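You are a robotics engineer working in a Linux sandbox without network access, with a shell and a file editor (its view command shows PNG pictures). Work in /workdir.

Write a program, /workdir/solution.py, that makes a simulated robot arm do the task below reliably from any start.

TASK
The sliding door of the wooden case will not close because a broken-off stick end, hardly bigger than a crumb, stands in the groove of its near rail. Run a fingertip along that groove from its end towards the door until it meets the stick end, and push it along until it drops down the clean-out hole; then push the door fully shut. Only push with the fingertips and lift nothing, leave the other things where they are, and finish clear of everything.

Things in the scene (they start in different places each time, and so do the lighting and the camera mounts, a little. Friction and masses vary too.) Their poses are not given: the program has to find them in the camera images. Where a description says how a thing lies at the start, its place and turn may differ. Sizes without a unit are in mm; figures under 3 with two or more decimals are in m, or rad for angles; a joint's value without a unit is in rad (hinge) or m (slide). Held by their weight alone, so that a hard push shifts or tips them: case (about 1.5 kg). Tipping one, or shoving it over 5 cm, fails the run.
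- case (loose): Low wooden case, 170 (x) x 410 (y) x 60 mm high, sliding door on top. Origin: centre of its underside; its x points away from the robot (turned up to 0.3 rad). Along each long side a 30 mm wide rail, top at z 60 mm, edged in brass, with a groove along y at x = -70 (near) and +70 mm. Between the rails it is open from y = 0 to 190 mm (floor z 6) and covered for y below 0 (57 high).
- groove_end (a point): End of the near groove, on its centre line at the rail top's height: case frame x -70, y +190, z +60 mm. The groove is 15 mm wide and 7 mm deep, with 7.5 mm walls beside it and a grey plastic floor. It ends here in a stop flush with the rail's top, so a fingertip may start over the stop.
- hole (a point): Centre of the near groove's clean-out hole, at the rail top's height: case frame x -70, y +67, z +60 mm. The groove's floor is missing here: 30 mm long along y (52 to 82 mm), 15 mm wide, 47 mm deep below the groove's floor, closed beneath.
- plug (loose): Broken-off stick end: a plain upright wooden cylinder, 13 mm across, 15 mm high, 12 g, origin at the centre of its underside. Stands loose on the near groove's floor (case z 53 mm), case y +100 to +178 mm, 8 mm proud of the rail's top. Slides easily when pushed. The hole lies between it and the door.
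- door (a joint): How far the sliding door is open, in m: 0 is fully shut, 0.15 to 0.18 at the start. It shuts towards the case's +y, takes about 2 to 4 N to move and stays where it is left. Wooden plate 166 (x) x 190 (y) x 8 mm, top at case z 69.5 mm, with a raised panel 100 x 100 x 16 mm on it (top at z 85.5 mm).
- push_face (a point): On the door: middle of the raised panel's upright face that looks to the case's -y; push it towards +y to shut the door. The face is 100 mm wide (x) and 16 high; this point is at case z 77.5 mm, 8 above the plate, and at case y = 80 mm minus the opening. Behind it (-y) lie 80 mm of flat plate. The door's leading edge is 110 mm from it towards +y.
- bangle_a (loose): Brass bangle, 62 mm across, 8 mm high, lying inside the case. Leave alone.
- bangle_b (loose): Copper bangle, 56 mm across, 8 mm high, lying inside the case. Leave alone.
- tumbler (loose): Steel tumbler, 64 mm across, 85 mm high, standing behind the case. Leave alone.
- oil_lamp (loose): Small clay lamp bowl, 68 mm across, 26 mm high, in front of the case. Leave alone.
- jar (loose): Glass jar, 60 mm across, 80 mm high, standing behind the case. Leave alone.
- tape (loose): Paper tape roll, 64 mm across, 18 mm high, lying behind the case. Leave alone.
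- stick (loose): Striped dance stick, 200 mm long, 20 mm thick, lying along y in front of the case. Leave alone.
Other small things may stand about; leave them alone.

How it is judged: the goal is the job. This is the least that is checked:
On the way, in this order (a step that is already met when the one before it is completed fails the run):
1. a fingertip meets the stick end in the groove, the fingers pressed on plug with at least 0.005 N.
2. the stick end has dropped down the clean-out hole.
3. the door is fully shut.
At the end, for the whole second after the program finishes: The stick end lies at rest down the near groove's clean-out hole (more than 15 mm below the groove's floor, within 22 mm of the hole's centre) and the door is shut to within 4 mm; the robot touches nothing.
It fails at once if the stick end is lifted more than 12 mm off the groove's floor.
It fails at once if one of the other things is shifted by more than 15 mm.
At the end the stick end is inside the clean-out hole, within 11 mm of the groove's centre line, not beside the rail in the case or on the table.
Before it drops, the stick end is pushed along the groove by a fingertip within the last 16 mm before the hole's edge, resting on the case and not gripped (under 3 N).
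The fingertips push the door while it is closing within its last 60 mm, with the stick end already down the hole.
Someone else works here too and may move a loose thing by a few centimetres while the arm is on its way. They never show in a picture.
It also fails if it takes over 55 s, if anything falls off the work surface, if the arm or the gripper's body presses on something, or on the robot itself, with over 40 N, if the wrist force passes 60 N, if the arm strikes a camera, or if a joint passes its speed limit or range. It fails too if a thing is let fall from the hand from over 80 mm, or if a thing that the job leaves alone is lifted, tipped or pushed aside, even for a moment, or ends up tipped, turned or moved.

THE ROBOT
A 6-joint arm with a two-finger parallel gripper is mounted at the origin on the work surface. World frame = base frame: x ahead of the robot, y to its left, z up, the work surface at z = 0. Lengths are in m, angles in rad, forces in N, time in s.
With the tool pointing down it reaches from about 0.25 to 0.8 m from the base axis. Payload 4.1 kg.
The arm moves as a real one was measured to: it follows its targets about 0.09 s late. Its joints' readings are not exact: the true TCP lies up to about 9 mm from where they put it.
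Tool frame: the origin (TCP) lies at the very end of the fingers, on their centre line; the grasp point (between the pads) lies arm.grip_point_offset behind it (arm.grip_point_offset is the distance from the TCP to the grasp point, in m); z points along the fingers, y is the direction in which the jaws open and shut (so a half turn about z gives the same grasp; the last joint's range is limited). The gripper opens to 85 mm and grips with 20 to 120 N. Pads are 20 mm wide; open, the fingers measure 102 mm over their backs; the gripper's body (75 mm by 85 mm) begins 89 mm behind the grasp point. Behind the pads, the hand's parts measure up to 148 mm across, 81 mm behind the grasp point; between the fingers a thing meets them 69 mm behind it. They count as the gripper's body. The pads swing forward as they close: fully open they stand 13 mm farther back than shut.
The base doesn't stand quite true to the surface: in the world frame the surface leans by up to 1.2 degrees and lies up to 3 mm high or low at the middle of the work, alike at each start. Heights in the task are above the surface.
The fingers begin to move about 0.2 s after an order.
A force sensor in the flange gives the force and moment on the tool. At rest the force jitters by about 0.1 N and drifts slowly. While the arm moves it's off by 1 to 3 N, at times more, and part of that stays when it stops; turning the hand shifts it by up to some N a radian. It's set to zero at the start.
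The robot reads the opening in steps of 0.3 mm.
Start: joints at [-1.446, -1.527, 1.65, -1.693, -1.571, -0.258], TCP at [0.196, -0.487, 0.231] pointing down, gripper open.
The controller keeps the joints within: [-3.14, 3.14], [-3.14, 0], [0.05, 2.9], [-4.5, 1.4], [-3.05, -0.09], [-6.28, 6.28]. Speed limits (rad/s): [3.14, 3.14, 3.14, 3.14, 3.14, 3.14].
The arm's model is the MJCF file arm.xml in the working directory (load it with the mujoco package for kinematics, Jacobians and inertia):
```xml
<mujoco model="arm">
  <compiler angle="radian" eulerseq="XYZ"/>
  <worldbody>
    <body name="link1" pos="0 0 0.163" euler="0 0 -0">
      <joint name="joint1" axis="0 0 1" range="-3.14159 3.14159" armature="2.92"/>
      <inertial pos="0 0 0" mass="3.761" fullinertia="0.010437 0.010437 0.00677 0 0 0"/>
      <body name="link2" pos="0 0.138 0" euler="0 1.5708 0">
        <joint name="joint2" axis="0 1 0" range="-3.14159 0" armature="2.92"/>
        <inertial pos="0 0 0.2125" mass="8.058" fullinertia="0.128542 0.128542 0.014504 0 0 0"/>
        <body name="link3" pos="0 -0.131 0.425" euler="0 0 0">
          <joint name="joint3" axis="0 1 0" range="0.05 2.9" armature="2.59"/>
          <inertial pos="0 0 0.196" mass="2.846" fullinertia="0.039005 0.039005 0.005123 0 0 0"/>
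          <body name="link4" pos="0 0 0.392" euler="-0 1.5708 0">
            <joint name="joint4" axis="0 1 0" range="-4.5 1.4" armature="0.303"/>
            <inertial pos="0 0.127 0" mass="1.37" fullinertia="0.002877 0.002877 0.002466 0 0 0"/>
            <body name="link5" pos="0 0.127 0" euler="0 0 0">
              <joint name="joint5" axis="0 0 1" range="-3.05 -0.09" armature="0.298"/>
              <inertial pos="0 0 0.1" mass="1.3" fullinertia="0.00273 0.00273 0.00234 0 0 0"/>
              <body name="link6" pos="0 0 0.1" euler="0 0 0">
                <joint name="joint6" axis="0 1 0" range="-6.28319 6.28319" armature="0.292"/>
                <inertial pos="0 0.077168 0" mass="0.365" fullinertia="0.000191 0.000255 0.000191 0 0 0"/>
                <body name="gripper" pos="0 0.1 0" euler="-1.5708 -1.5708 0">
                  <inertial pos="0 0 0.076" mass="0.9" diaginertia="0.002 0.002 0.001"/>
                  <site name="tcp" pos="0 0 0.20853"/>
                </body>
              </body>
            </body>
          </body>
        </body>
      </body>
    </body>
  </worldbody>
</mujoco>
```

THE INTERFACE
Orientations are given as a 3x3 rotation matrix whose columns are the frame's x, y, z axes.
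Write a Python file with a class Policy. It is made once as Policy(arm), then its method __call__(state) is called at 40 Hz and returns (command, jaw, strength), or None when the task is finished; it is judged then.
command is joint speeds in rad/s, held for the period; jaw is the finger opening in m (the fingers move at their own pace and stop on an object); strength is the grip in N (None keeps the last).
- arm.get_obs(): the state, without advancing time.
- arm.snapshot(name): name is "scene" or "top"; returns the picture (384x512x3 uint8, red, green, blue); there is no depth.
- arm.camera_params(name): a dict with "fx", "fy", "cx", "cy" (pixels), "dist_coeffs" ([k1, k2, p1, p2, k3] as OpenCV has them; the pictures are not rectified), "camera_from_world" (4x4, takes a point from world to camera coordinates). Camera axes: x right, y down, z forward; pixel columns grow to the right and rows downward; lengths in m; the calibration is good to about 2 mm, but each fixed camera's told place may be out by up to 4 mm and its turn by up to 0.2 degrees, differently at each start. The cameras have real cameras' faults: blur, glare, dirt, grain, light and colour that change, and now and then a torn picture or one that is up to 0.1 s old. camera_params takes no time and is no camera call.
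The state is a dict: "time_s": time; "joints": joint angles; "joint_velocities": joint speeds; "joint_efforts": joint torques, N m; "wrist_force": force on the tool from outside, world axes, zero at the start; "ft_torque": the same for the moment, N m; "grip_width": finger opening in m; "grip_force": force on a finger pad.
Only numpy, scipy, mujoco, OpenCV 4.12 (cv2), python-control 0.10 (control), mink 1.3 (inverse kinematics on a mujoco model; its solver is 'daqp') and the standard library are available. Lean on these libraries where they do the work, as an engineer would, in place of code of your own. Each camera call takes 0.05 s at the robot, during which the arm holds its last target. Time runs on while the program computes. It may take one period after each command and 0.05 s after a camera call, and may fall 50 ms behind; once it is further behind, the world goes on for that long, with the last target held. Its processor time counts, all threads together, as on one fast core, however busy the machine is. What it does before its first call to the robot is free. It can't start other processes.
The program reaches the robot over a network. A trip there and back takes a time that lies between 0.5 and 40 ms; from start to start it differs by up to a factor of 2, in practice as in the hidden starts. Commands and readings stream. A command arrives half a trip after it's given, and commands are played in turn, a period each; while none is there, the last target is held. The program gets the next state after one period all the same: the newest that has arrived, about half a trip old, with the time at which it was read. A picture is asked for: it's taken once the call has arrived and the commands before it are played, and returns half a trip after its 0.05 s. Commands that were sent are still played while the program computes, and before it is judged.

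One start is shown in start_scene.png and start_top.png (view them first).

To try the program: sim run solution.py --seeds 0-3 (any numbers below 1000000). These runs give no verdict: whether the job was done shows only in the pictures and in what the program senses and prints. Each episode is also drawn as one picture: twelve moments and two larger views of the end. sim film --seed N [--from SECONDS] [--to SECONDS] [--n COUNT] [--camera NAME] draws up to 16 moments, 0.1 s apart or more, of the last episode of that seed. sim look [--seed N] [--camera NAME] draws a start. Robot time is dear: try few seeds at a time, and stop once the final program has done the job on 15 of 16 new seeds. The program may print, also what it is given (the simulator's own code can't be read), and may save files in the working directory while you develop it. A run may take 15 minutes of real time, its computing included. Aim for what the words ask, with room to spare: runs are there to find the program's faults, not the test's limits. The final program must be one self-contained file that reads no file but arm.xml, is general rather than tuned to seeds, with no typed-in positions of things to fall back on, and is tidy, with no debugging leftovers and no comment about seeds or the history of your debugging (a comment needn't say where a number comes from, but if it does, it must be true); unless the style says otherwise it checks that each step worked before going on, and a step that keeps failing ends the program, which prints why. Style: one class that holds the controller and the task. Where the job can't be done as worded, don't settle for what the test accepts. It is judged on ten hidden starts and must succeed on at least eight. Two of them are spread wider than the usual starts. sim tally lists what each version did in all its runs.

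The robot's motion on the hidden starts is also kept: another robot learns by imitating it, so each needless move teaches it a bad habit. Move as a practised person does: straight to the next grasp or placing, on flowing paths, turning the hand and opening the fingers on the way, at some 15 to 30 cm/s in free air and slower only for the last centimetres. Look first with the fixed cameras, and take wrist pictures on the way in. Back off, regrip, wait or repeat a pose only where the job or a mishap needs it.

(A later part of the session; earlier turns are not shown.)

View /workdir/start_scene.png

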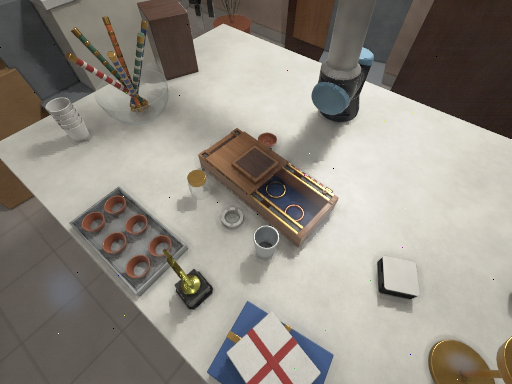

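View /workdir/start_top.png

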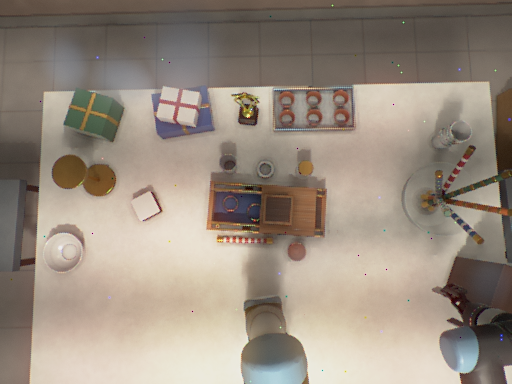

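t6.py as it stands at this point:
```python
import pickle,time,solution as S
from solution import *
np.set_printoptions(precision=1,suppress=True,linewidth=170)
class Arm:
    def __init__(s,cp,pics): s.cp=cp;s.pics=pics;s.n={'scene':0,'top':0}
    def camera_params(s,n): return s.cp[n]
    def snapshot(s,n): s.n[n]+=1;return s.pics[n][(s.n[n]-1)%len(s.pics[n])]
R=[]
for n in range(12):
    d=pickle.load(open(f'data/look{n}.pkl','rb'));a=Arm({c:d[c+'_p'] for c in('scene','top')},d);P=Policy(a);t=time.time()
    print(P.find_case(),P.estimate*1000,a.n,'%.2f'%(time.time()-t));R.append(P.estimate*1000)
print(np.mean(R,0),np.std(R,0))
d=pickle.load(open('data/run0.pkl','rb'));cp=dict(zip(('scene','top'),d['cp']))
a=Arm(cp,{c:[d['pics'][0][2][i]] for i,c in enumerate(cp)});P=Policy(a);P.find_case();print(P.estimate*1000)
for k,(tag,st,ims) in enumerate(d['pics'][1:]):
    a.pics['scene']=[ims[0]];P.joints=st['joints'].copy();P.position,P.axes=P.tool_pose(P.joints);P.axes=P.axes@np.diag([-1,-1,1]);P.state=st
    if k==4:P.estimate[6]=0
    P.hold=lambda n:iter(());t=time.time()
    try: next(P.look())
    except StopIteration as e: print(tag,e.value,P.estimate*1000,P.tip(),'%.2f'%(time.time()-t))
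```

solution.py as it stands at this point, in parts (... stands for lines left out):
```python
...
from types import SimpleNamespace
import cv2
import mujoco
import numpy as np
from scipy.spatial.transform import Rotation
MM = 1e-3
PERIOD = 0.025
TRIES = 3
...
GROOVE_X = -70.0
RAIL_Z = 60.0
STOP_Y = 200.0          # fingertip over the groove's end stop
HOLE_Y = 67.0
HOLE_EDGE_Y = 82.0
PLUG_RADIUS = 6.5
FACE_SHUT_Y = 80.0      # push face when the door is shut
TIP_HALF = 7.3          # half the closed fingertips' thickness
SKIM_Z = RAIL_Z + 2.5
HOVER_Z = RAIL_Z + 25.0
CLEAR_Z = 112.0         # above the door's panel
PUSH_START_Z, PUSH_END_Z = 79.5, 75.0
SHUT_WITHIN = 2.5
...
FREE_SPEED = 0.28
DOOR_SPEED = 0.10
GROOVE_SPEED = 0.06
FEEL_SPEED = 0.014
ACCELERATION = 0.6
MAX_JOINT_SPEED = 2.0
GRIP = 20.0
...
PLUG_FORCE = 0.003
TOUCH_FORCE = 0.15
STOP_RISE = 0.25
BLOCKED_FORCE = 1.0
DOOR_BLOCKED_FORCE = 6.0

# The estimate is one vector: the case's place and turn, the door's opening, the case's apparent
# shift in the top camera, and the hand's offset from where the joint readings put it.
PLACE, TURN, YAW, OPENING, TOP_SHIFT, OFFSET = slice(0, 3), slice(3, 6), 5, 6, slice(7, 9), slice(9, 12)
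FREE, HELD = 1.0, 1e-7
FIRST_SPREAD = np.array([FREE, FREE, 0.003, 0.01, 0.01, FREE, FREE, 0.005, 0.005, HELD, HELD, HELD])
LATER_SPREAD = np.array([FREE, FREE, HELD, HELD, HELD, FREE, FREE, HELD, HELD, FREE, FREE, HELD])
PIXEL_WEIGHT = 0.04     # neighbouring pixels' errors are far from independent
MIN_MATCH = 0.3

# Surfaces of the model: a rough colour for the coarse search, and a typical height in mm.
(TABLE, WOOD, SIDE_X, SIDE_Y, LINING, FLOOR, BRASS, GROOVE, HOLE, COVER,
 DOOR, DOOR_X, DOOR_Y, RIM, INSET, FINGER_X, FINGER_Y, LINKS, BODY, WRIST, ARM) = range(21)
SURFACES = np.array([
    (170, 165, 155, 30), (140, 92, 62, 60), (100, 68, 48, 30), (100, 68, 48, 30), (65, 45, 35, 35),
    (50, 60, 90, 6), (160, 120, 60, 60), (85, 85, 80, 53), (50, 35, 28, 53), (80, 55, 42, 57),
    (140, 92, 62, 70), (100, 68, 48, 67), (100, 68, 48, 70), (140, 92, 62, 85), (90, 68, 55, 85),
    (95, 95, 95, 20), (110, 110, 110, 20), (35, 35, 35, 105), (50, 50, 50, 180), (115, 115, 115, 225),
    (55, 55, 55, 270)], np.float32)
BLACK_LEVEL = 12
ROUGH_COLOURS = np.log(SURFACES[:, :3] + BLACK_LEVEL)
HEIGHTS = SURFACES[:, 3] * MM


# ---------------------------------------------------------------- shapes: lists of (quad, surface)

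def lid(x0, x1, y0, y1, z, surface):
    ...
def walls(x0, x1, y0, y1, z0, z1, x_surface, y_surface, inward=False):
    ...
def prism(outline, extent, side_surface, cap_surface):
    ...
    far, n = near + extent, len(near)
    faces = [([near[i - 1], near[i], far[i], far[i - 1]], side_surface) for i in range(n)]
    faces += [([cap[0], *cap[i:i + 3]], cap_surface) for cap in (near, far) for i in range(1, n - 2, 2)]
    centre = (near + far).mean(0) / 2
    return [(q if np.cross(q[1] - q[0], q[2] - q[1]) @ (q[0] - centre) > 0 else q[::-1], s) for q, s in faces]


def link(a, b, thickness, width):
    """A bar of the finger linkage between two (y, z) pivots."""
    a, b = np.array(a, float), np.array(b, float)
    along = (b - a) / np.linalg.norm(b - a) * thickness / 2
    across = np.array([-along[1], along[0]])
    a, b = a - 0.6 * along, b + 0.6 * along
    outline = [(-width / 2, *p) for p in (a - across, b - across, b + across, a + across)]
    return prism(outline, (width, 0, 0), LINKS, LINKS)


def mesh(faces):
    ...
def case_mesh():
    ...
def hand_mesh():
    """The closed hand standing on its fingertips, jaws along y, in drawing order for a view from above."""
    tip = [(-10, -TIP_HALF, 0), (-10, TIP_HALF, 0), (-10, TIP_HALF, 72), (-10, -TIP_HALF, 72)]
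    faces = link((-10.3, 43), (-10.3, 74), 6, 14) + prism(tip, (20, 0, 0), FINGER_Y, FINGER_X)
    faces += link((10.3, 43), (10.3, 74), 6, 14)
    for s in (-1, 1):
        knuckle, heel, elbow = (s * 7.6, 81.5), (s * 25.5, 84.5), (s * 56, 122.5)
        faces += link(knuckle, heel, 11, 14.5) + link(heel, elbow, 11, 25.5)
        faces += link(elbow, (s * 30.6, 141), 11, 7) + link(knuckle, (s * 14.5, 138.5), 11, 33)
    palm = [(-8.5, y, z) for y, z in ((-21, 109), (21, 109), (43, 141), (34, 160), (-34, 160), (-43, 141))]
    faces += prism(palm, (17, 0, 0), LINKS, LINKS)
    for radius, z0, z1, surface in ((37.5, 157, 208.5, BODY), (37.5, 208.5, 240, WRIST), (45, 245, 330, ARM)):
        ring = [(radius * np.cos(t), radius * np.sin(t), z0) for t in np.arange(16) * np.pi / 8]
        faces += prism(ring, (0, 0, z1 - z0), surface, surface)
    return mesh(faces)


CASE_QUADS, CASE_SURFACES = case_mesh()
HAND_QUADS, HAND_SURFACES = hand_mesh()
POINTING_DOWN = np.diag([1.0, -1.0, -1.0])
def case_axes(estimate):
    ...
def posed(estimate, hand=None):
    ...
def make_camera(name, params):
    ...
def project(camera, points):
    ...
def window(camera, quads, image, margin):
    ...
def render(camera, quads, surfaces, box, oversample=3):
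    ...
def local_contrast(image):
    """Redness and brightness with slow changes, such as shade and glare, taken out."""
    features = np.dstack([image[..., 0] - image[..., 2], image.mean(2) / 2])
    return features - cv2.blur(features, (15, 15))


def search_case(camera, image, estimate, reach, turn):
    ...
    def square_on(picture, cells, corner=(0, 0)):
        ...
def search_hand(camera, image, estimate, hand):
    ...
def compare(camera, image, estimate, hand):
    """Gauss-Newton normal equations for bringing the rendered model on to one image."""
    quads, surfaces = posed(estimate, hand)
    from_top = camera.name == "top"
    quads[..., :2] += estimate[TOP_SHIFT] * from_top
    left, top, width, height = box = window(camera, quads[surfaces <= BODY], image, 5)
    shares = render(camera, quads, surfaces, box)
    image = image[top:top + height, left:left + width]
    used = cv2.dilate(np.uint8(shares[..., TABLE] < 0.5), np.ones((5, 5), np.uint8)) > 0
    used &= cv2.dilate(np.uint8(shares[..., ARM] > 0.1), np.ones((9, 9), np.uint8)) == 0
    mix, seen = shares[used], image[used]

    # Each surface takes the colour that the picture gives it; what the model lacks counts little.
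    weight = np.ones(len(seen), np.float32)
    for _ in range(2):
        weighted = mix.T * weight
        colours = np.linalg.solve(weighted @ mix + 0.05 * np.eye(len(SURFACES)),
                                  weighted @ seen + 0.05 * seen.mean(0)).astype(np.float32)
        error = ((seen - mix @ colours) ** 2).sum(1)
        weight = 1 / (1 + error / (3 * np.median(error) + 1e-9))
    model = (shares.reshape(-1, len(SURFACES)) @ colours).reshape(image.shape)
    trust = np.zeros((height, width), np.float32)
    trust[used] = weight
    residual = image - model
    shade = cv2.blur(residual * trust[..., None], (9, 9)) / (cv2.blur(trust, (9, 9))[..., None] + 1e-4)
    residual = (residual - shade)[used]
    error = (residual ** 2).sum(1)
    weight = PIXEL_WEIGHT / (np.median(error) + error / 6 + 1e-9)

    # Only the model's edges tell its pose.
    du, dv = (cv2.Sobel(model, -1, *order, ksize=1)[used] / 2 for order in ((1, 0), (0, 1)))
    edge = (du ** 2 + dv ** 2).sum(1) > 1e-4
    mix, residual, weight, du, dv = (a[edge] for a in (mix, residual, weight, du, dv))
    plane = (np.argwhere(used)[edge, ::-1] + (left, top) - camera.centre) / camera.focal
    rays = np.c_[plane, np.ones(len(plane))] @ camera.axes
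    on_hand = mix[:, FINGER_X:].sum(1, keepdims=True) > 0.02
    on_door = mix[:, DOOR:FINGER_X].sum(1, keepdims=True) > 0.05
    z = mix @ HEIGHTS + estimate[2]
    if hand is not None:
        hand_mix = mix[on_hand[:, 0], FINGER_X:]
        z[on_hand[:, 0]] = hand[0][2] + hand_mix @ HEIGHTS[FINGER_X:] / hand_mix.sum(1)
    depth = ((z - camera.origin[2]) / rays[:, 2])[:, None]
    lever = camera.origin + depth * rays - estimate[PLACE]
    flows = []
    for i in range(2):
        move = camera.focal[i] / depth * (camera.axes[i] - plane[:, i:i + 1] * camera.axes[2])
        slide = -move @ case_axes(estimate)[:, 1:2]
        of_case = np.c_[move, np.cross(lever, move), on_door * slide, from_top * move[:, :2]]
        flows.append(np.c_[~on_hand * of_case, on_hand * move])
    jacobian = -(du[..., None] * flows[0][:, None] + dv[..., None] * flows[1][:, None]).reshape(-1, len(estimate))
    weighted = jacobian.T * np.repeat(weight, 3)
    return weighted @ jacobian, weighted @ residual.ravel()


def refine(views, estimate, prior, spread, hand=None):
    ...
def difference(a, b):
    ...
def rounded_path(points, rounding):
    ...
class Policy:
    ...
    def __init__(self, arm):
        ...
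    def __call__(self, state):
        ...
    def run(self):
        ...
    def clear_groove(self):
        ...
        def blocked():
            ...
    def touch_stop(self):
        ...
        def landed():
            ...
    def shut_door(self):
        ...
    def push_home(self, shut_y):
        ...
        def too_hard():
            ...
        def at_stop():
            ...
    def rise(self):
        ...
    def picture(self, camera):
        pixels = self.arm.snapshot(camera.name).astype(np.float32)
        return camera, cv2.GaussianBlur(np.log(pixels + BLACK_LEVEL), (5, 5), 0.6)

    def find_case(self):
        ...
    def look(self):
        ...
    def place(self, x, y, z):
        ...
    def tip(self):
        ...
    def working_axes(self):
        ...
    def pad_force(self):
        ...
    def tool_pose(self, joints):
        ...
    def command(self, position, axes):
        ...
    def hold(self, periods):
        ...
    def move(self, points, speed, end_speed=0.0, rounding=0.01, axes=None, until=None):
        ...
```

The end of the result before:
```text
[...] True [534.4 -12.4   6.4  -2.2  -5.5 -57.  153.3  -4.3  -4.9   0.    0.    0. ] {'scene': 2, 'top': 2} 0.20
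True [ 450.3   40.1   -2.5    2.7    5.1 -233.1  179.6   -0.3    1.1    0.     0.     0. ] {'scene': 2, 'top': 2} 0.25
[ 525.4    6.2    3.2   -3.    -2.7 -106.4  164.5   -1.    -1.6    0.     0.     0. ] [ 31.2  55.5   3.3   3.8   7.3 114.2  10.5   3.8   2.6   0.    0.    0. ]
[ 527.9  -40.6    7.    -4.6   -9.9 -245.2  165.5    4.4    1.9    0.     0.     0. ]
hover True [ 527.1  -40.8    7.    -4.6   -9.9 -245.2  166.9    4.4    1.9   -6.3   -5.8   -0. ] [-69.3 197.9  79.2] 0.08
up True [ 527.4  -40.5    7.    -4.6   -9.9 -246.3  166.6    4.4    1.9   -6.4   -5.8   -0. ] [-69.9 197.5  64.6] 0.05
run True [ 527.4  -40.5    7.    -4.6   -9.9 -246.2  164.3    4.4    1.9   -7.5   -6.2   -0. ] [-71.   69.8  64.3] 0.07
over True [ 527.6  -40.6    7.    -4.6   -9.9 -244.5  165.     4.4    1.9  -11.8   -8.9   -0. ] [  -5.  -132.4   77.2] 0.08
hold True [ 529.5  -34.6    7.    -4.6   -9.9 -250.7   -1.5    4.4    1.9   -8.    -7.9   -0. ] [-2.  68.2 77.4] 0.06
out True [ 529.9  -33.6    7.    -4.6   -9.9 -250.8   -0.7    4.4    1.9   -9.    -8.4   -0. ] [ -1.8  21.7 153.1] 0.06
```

```bash
cd /workdir; cat >> t6.py <<'E'
    cam=P.scene;q,s=posed(P.estimate,(P.position,P.axes));u,v=project(cam,P.position).astype(int);box=(u-30,v-45,60,60)
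    c=render(cam,q,s,box,8);im=ims[0][v-45:v+15,u-30:u+30,::-1]
    z=cv2.resize((255*(im/255)**.7).astype(np.uint8),(600,600),interpolation=cv2.INTER_CUBIC)
    for m,col in((c[...,FINGER_X:].sum(2),(0,255,0)),(c[...,[BRASS,INSET]].sum(2),(255,0,0))):
        cv2.drawContours(z,cv2.findContours((cv2.resize(m,(600,600),interpolation=cv2.INTER_CUBIC)>.5).astype(np.uint8),cv2.RETR_LIST,1)[0],-1,col,1)
    R.append(z)
R=R[-6:];cv2.imwrite('v.png',np.vstack([np.hstack(R[:3]),np.hstack(R[3:])]))
E
OMP_NUM_THREADS=1 python t6.py >/dev/null
```

View /workdir/v.png

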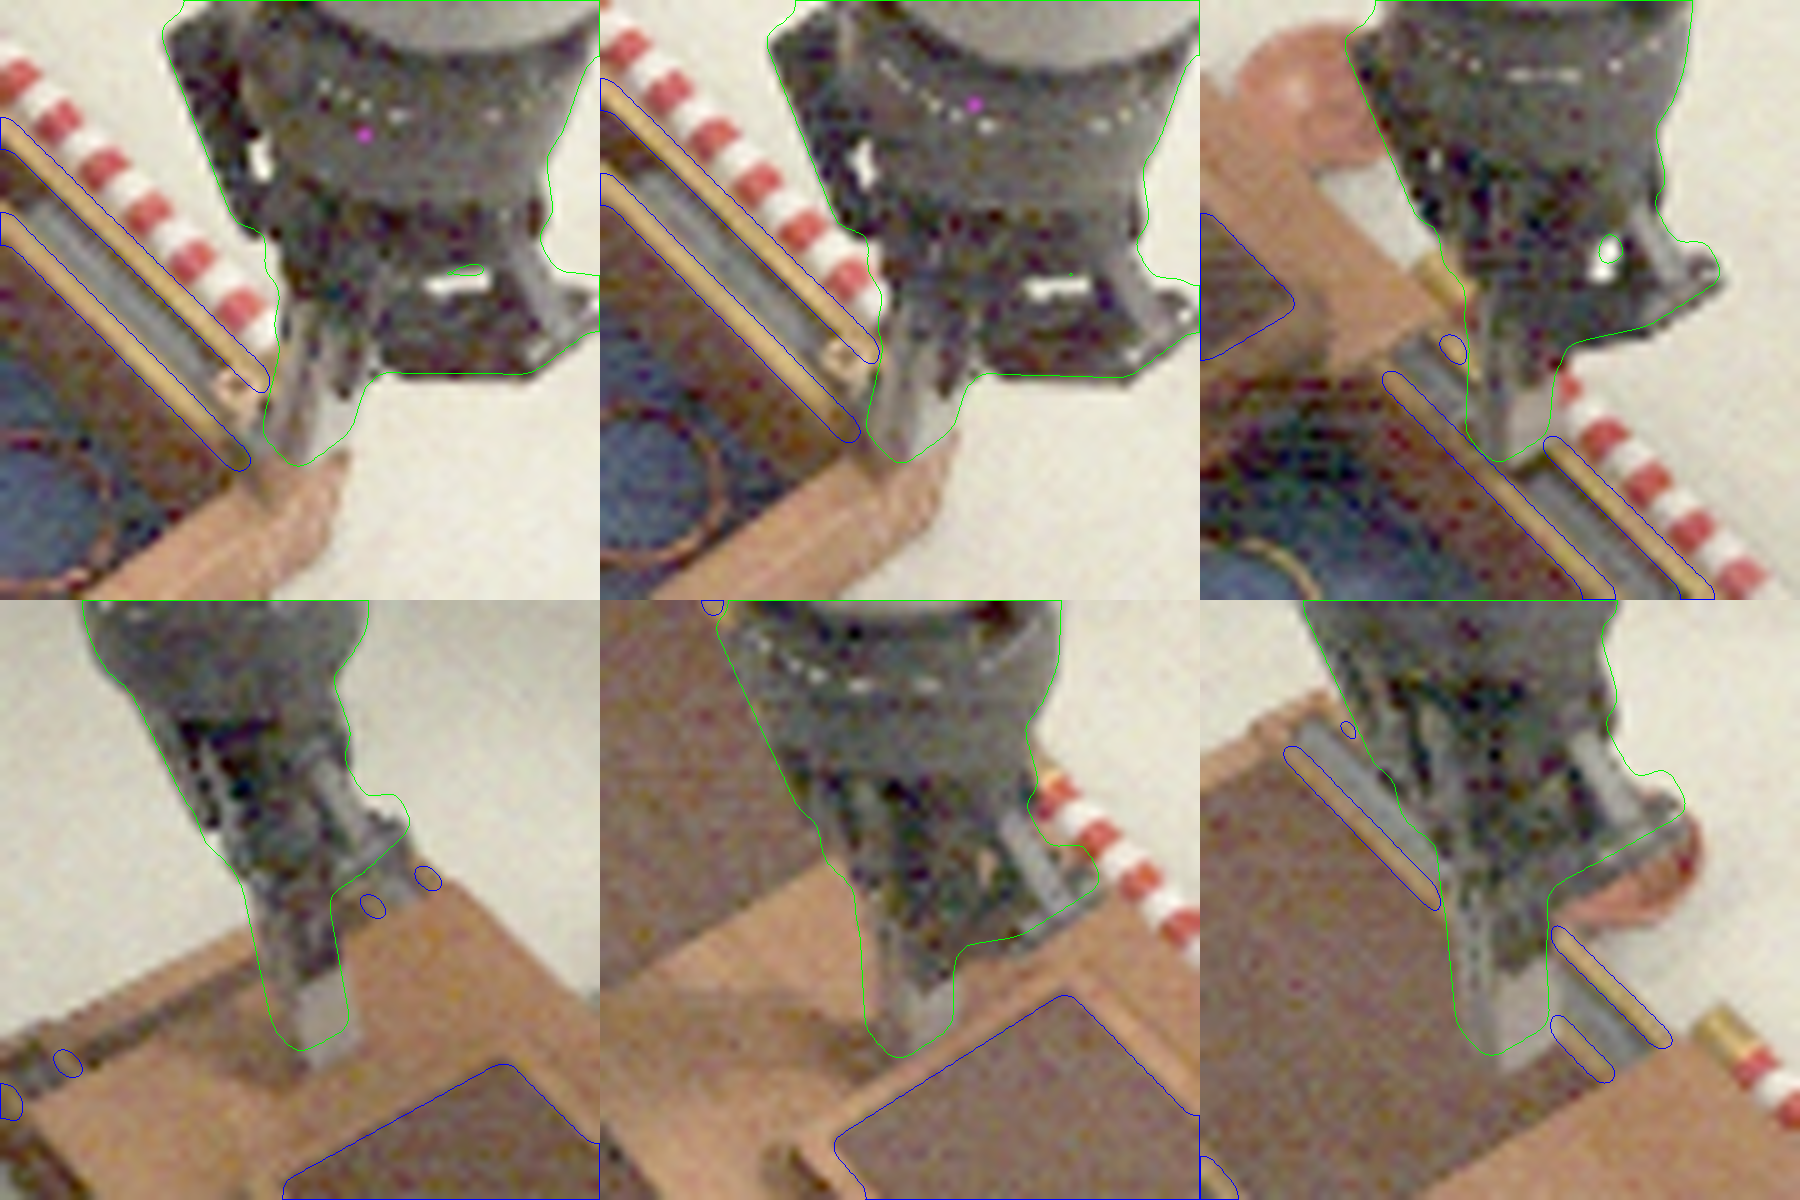

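```bash
cd /workdir; python - <<'E'
s=open('solution.py').read()
s=s.replace("LINKS, BODY, WRIST, ARM)","LINKS, CRANKS, BODY, ARM)")
s=s.replace("(35, 35, 35, 105), (50, 50, 50, 180), (115, 115, 115, 225),\n    (55, 55, 55, 270)]","(35, 35, 35, 105), (70, 70, 70, 130), (50, 50, 50, 180),\n    (90, 90, 90, 270)]")
s=s.replace("((37.5, 157, 208.5, BODY), (37.5, 208.5, 240, WRIST), (45, 245, 330, ARM))","((37.5, 157, 210, BODY), (38, 210, 330, ARM))")
s=s.replace("def link(a, b, thickness, width):","def link(a, b, thickness, width, surface=LINKS):").replace("(width, 0, 0), LINKS, LINKS)","(width, 0, 0), surface, surface)")
s=s.replace("""        faces += link(elbow, (s * 30.6, 141), 11, 7) + link(knuckle, (s * 14.5, 138.5), 11, 33)
""","""        faces += link(knuckle, (s * 14.5, 138.5), 11, 33) + link(elbow, (s * 30.6, 141), 11, 7, CRANKS)
""")
open('solution.py','w').write(s)
E
OMP_NUM_THREADS=1 python t6.py | tail -7
```

View /workdir/v.png

```text
[ 527.9  -40.6    7.    -4.6   -9.9 -245.2  165.5    4.4    1.9    0.     0.     0. ]
hover True [ 527.2  -40.7    7.    -4.6   -9.9 -245.3  167.     4.4    1.9   -6.6   -5.4   -0. ] [-69.8 198.1  79.2] 0.07
up True [ 527.4  -40.5    7.    -4.6   -9.9 -246.5  166.7    4.4    1.9   -6.7   -5.4   -0. ] [-70.4 197.8  64.6] 0.04
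run True [ 527.4  -40.5    7.    -4.6   -9.9 -246.2  164.3    4.4    1.9   -7.1   -5.3   -0. ] [-70.8  70.8  64.3] 0.07
over True [ 527.5  -40.6    7.    -4.6   -9.9 -244.7  164.9    4.4    1.9  -14.2  -11.    -0. ] [  -6.8 -135.1   77.2] 0.12
hold True [ 529.5  -34.5    7.    -4.6   -9.9 -250.8   -1.5    4.4    1.9   -8.7   -6.6   -0. ] [-3.  69.3 77.4] 0.05
out True [ 529.8  -33.5    7.    -4.6   -9.9 -251.    -0.7    4.4    1.9   -8.8   -6.3   -0. ] [ -2.1  23.7 153.1] 0.04
```

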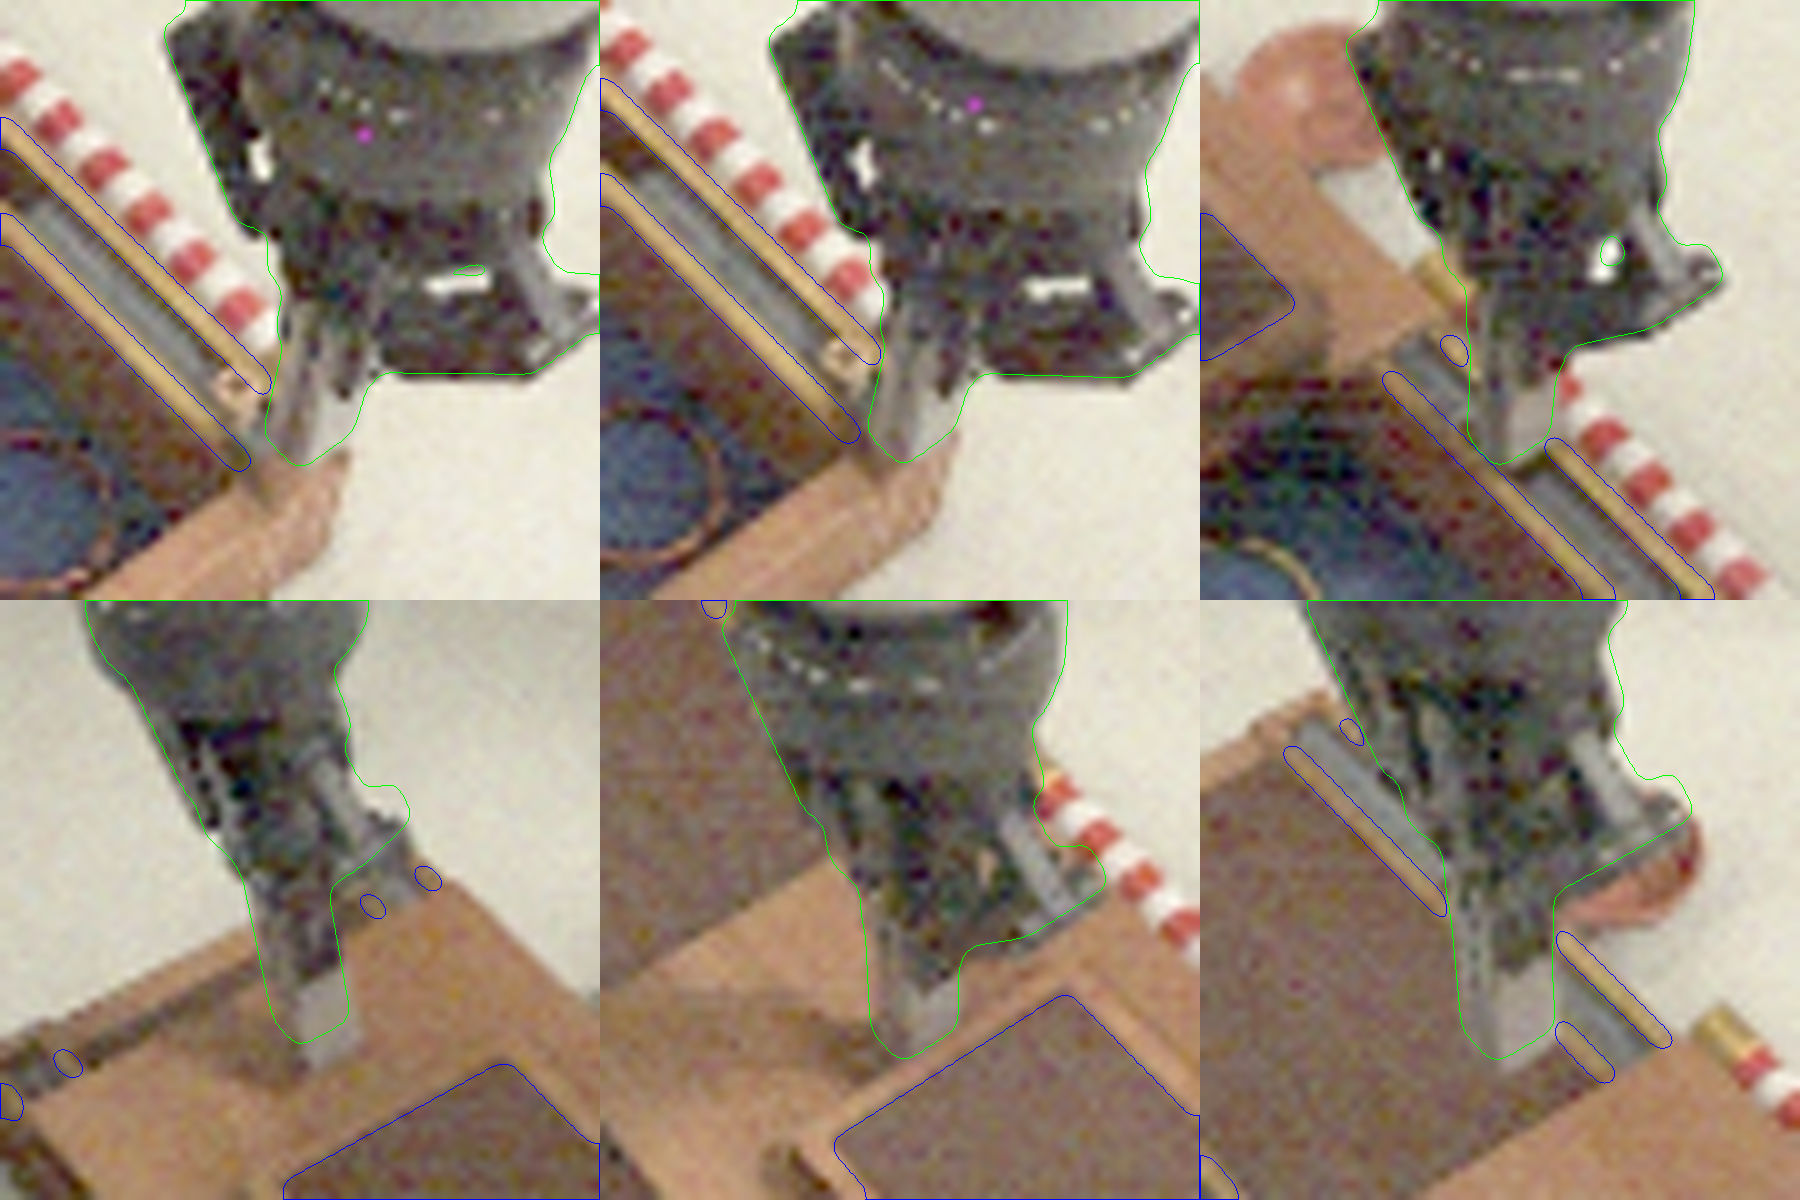

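```bash
cd /workdir; python - <<'E'
s=open('solution.py').read()
s=s.replace("cv2.GaussianBlur(np.log(pixels + BLACK_LEVEL), (5, 5), 0.6)","cv2.GaussianBlur(pixels / 100, (5, 5), 0.6)")
s=s.replace("BLACK_LEVEL = 12\nROUGH_COLOURS = np.log(SURFACES[:, :3] + BLACK_LEVEL)","ROUGH_COLOURS = SURFACES[:, :3] / 100")
s=s.replace("    features = np.dstack([image[..., 0]","    image = np.log(image + 0.12)\n    features = np.dstack([image[..., 0]")
s=s.replace("> 1e-4\n    mix,","> 3e-5\n    mix,")
open('solution.py','w').write(s)
E
OMP_NUM_THREADS=1 python t6.py
```

View /workdir/v.png

```text
True [506.4   9.9   3.2  -1.4  -9.6 -33.9 173.9  -6.1   3.1   0.    0.    0. ] {'scene': 2, 'top': 2} 0.19
False [ 531.4  -42.1    7.5  -14.3   -7.4 -253.   165.     0.2    2.9    0.     0.     0. ] {'scene': 6, 'top': 6} 1.89
True [569.1 -89.1   4.4  -3.6  -1.2  41.5 171.3  -2.1  -4.9   0.    0.    0. ] {'scene': 2, 'top': 2} 0.19
True [ 566.6  -32.2    6.3    0.8   -6.2 -206.5  175.4   -3.5   -3.1    0.     0.     0. ] {'scene': 2, 'top': 2} 0.16
True [ 549.8  123.1    8.     2.3  -17.8 -106.6  149.2   -5.5   -2.6    0.     0.     0. ] {'scene': 2, 'top': 2} 0.18
True [ 524.9  -26.     0.    -3.4   -1.5 -203.4  156.8    6.    -3.5    0.     0.     0. ] {'scene': 2, 'top': 2} 0.22
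True [509.4  41.9   5.7  -8.3  -5.1 -51.3 169.7  -6.4  -3.5   0.    0.    0. ] {'scene': 2, 'top': 2} 0.16
True [ 500.1   33.2    3.6   -6.5   12.2 -138.6  173.5   -0.8   -3.7    0.     0.     0. ] {'scene': 2, 'top': 2} 0.21
True [523.4  68.8   0.4   2.8   1.  141.1 152.9  -2.3  -1.6   0.    0.    0. ] {'scene': 2, 'top': 2} 0.21
False [ 555.5  -37.7   10.7    9.4    2.5 -191.4  149.7   -4.8   -4.     0.     0.     0. ] {'scene': 6, 'top': 6} 1.94
True [535.1 -12.1   6.9  -0.7 -11.1 -56.4 153.1  -4.6  -5.4   0.    0.    0. ] {'scene': 2, 'top': 2} 0.18
True [ 451.5   40.9   -1.     6.     2.6 -231.5  179.6   -1.4    0.6    0.     0.     0. ] {'scene': 2, 'top': 2} 0.26
[ 526.9    6.6    4.6   -1.4   -3.5 -107.5  164.2   -2.6   -2.1    0.     0.     0. ] [ 31.5  55.5   3.4   6.2   7.5 115.   10.7   3.3   2.7   0.    0.    0. ]
[ 531.9  -41.6    7.4   -6.5   -6.4 -253.6  164.9   -0.3    2.7    0.     0.     0. ]
hover True [ 527.5  -40.8    7.4   -6.5   -6.4 -242.5  166.7   -0.3    2.7   -6.2   -5.7   -0. ] [-69.2 197.9  79. ] 0.06
up True [ 527.7  -40.5    7.4   -6.5   -6.4 -243.6  166.6   -0.3    2.7   -6.3   -5.8   -0. ] [-69.7 197.4  64.4] 0.04
run True [ 527.6  -40.5    7.4   -6.5   -6.4 -243.   164.4   -0.3    2.7   -5.9   -5.5   -0. ] [-69.9  70.9  63.8] 0.07
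over True [ 527.6  -40.6    7.4   -6.5   -6.4 -242.9  164.9   -0.3    2.7  -14.   -11.3   -0. ] [  -7.1 -135.6   76.3] 0.13
hold True [ 529.8  -34.5    7.4   -6.5   -6.4 -247.8   -1.2   -0.3    2.7   -8.1   -6.7   -0. ] [-2.7 69.1 77.1] 0.05
out True [ 530.   -33.5    7.4   -6.5   -6.4 -249.4   -0.5   -0.3    2.7   -7.9   -5.8   -0. ] [ -1.9  24.  152.7] 0.05
```

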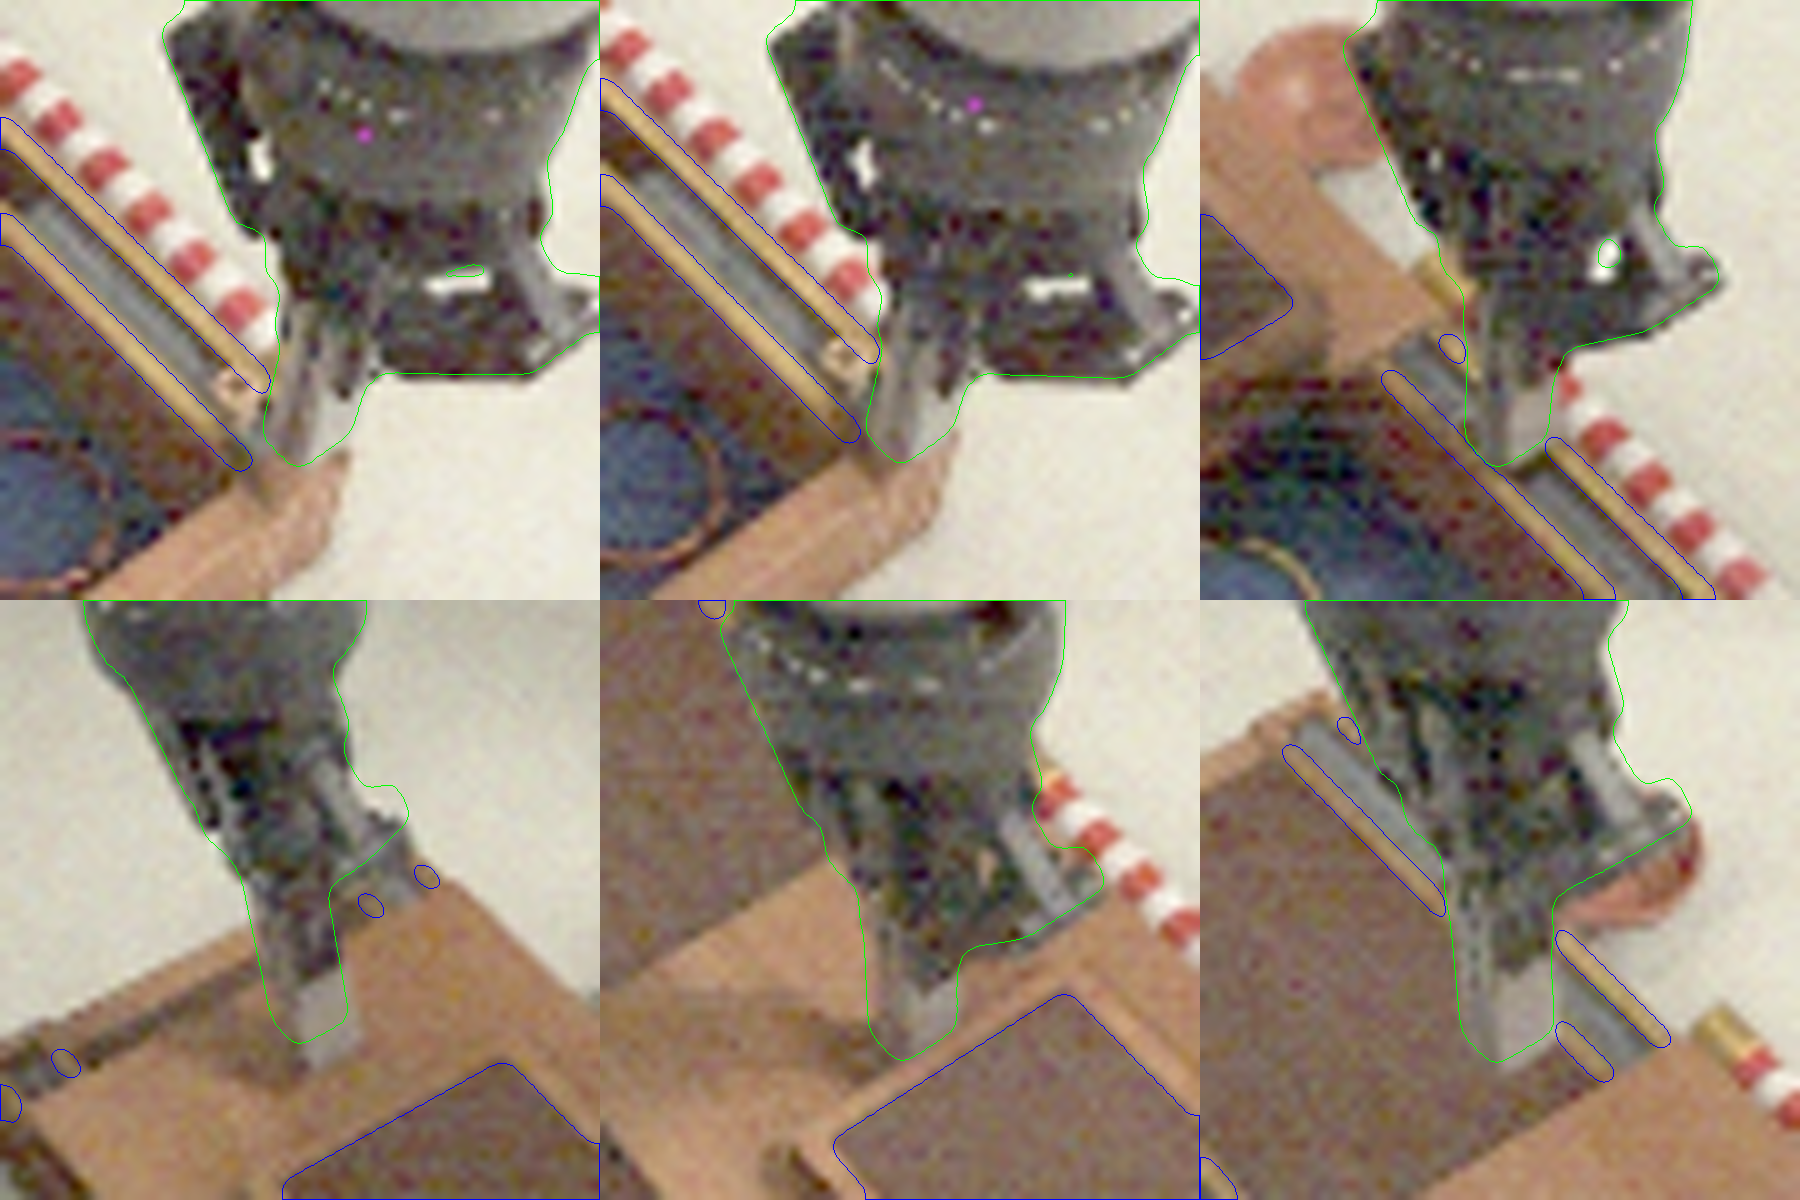

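```bash
cd /workdir; python - <<'E'
s=open('solution.py').read()
s=s.replace("cv2.GaussianBlur(pixels / 100, (5, 5), 0.6)","cv2.GaussianBlur(np.log(pixels + BLACK_LEVEL), (5, 5), 0.6)")
s=s.replace("ROUGH_COLOURS = SURFACES[:, :3] / 100","BLACK_LEVEL = 12\nROUGH_COLOURS = np.log(SURFACES[:, :3] + BLACK_LEVEL)")
s=s.replace("    image = np.log(image + 0.12)\n","")
s=s.replace("> 3e-5\n    mix,","> 1e-4\n    mix,")
a=s.index("    mix, seen = shares[used]");b=s.index("    plane = (np.argwhere")
s=s[:a]+'''
    # Each surface takes the colour that the picture gives it; what the model lacks counts little.
    # Two more terms stand for the table's light bleeding over the outlines of the case and the hand.
    table, of_hand = shares[..., TABLE], shares[..., FINGER_X:].sum(2)
    terms = np.dstack([shares, table * (1 - table - of_hand), table * of_hand])
    mix, seen = terms[used], image[used] - image[used].mean(0)
    weight = np.ones(len(seen), np.float32)
    for _ in range(2):
        weighted = mix.T * weight
        colours = np.linalg.solve(weighted @ mix + 0.05 * np.eye(len(weighted)), weighted @ seen).astype(np.float32)
        error = ((seen - mix @ colours) ** 2).sum(1)
        weight = 1 / (1 + error / (3 * np.median(error) + 1e-9))
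    model = (terms.reshape(-1, len(colours)) @ colours).reshape(image.shape)
    trust = np.zeros((height, width), np.float32)
    trust[used] = weight
    residual = image - model
    shade = cv2.blur(residual * trust[..., None], (9, 9)) / (cv2.blur(trust, (9, 9))[..., None] + 1e-9)
    residual = (residual - shade)[used]
    error = (residual ** 2).sum(1)

    # Only the model's edges tell its pose, each to a fraction of a pixel at best.
    du, dv = (cv2.Sobel(model, -1, *order, ksize=1)[used] / 2 for order in ((1, 0), (0, 1)))
    steepness = (du ** 2 + dv ** 2).sum(1)
    weight = PIXEL_WEIGHT / (np.median(error) + error / 6 + EDGE_DOUBT ** 2 * steepness + 1e-9)
    edge = steepness > 1e-4
    mix, residual, weight, du, dv = (a[edge] for a in (shares[used], residual, weight, du, dv))
'''+s[b:]
s=s.replace("MIN_MATCH = 0.3","EDGE_DOUBT = 0.2        # pixels\nMIN_MATCH = 0.3").replace("PIXEL_WEIGHT = 0.04 ","PIXEL_WEIGHT = 0.1  ")
open('solution.py','w').write(s)
E
OMP_NUM_THREADS=1 python t6.py
```

View /workdir/v.png

```text
True [505.4   9.5   1.3  -4.2  -9.2 -32.6 174.7  -5.    4.    0.    0.    0. ] {'scene': 2, 'top': 2} 0.22
True [ 528.8  -39.9    9.2  -10.4  -13.1 -242.4  165.1    4.5    0.7    0.     0.     0. ] {'scene': 2, 'top': 2} 0.30
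True [567.8 -90.2   2.3  -2.7   1.1  41.  171.5  -0.7  -3.6   0.    0.    0. ] {'scene': 2, 'top': 2} 0.26
True [ 565.2  -32.6    3.2    9.3   -3.3 -207.5  176.2   -2.    -2.3    0.     0.     0. ] {'scene': 2, 'top': 2} 0.30
True [ 549.2  122.5    6.2   -1.2  -18.4 -104.8  149.4   -4.1   -1.9    0.     0.     0. ] {'scene': 2, 'top': 2} 0.24
True [ 525.   -25.7    0.2   -4.6    0.  -204.   157.     5.9   -3.6    0.     0.     0. ] {'scene': 2, 'top': 2} 0.26
True [509.3  41.8   5.7 -10.6  -5.6 -52.3 169.7  -6.5  -3.3   0.    0.    0. ] {'scene': 2, 'top': 2} 0.22
True [ 496.5   31.8   -2.3   -2.8   16.9 -139.3  174.3    3.    -1.8    0.     0.     0. ] {'scene': 2, 'top': 2} 0.17
True [521.7  68.3  -2.2   1.9   5.3 141.4 153.4  -0.6  -1.    0.    0.    0. ] {'scene': 2, 'top': 2} 0.21
True [ 551.3  -38.4    8.     4.4  -26.9 -183.7  150.2    2.    -3.8    0.     0.     0. ] {'scene': 2, 'top': 2} 0.26
True [534.5 -12.8   5.5  -0.9  -9.4 -56.7 153.3  -3.9  -4.6   0.    0.    0. ] {'scene': 2, 'top': 2} 0.18
True [ 449.6   39.8   -3.9    2.2    5.9 -232.3  180.     0.6    1.6    0.     0.     0. ] {'scene': 2, 'top': 2} 0.23
[ 525.3    6.2    2.8   -1.6   -4.7 -106.1  164.6   -0.6   -1.6    0.     0.     0. ] [ 31.6  55.3   4.1   5.5  11.3 113.7  10.8   3.7   2.5   0.    0.    0. ]
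[ 529.   -39.4    9.5   -8.2  -13.6 -243.   165.1    4.3    0.3    0.     0.     0. ]
hover True [ 528.4  -39.9    9.5   -8.2  -13.6 -244.6  165.9    4.3    0.3   -3.8   -4.5    0. ] [-67.8 198.4  77.5] 0.06
up True [ 528.7  -39.7    9.5   -8.2  -13.6 -246.6  165.9    4.3    0.3   -4.1   -4.4    0. ] [-68.9 198.1  62.9] 0.07
run True [ 528.7  -39.7    9.5   -8.2  -13.6 -245.6  163.6    4.3    0.3   -5.5   -3.9    0. ] [-70.4  71.3  62.3] 0.07
over True [ 529.   -39.8    9.5   -8.2  -13.6 -243.8  164.2    4.3    0.3   -7.7   -3.4    0. ] [  -3.4 -127.4   74.4] 0.08
hold True [ 531.1  -32.9    9.5   -8.2  -13.6 -250.1   -0.1    4.3    0.3   -9.2   -5.4    0. ] [-4.6 68.3 75.1] 0.07
out True [ 531.3  -32.1    9.5   -8.2  -13.6 -250.6    0.9    4.3    0.3   -6.8   -5.     0. ] [ -0.9  23.5 150.7] 0.10
```

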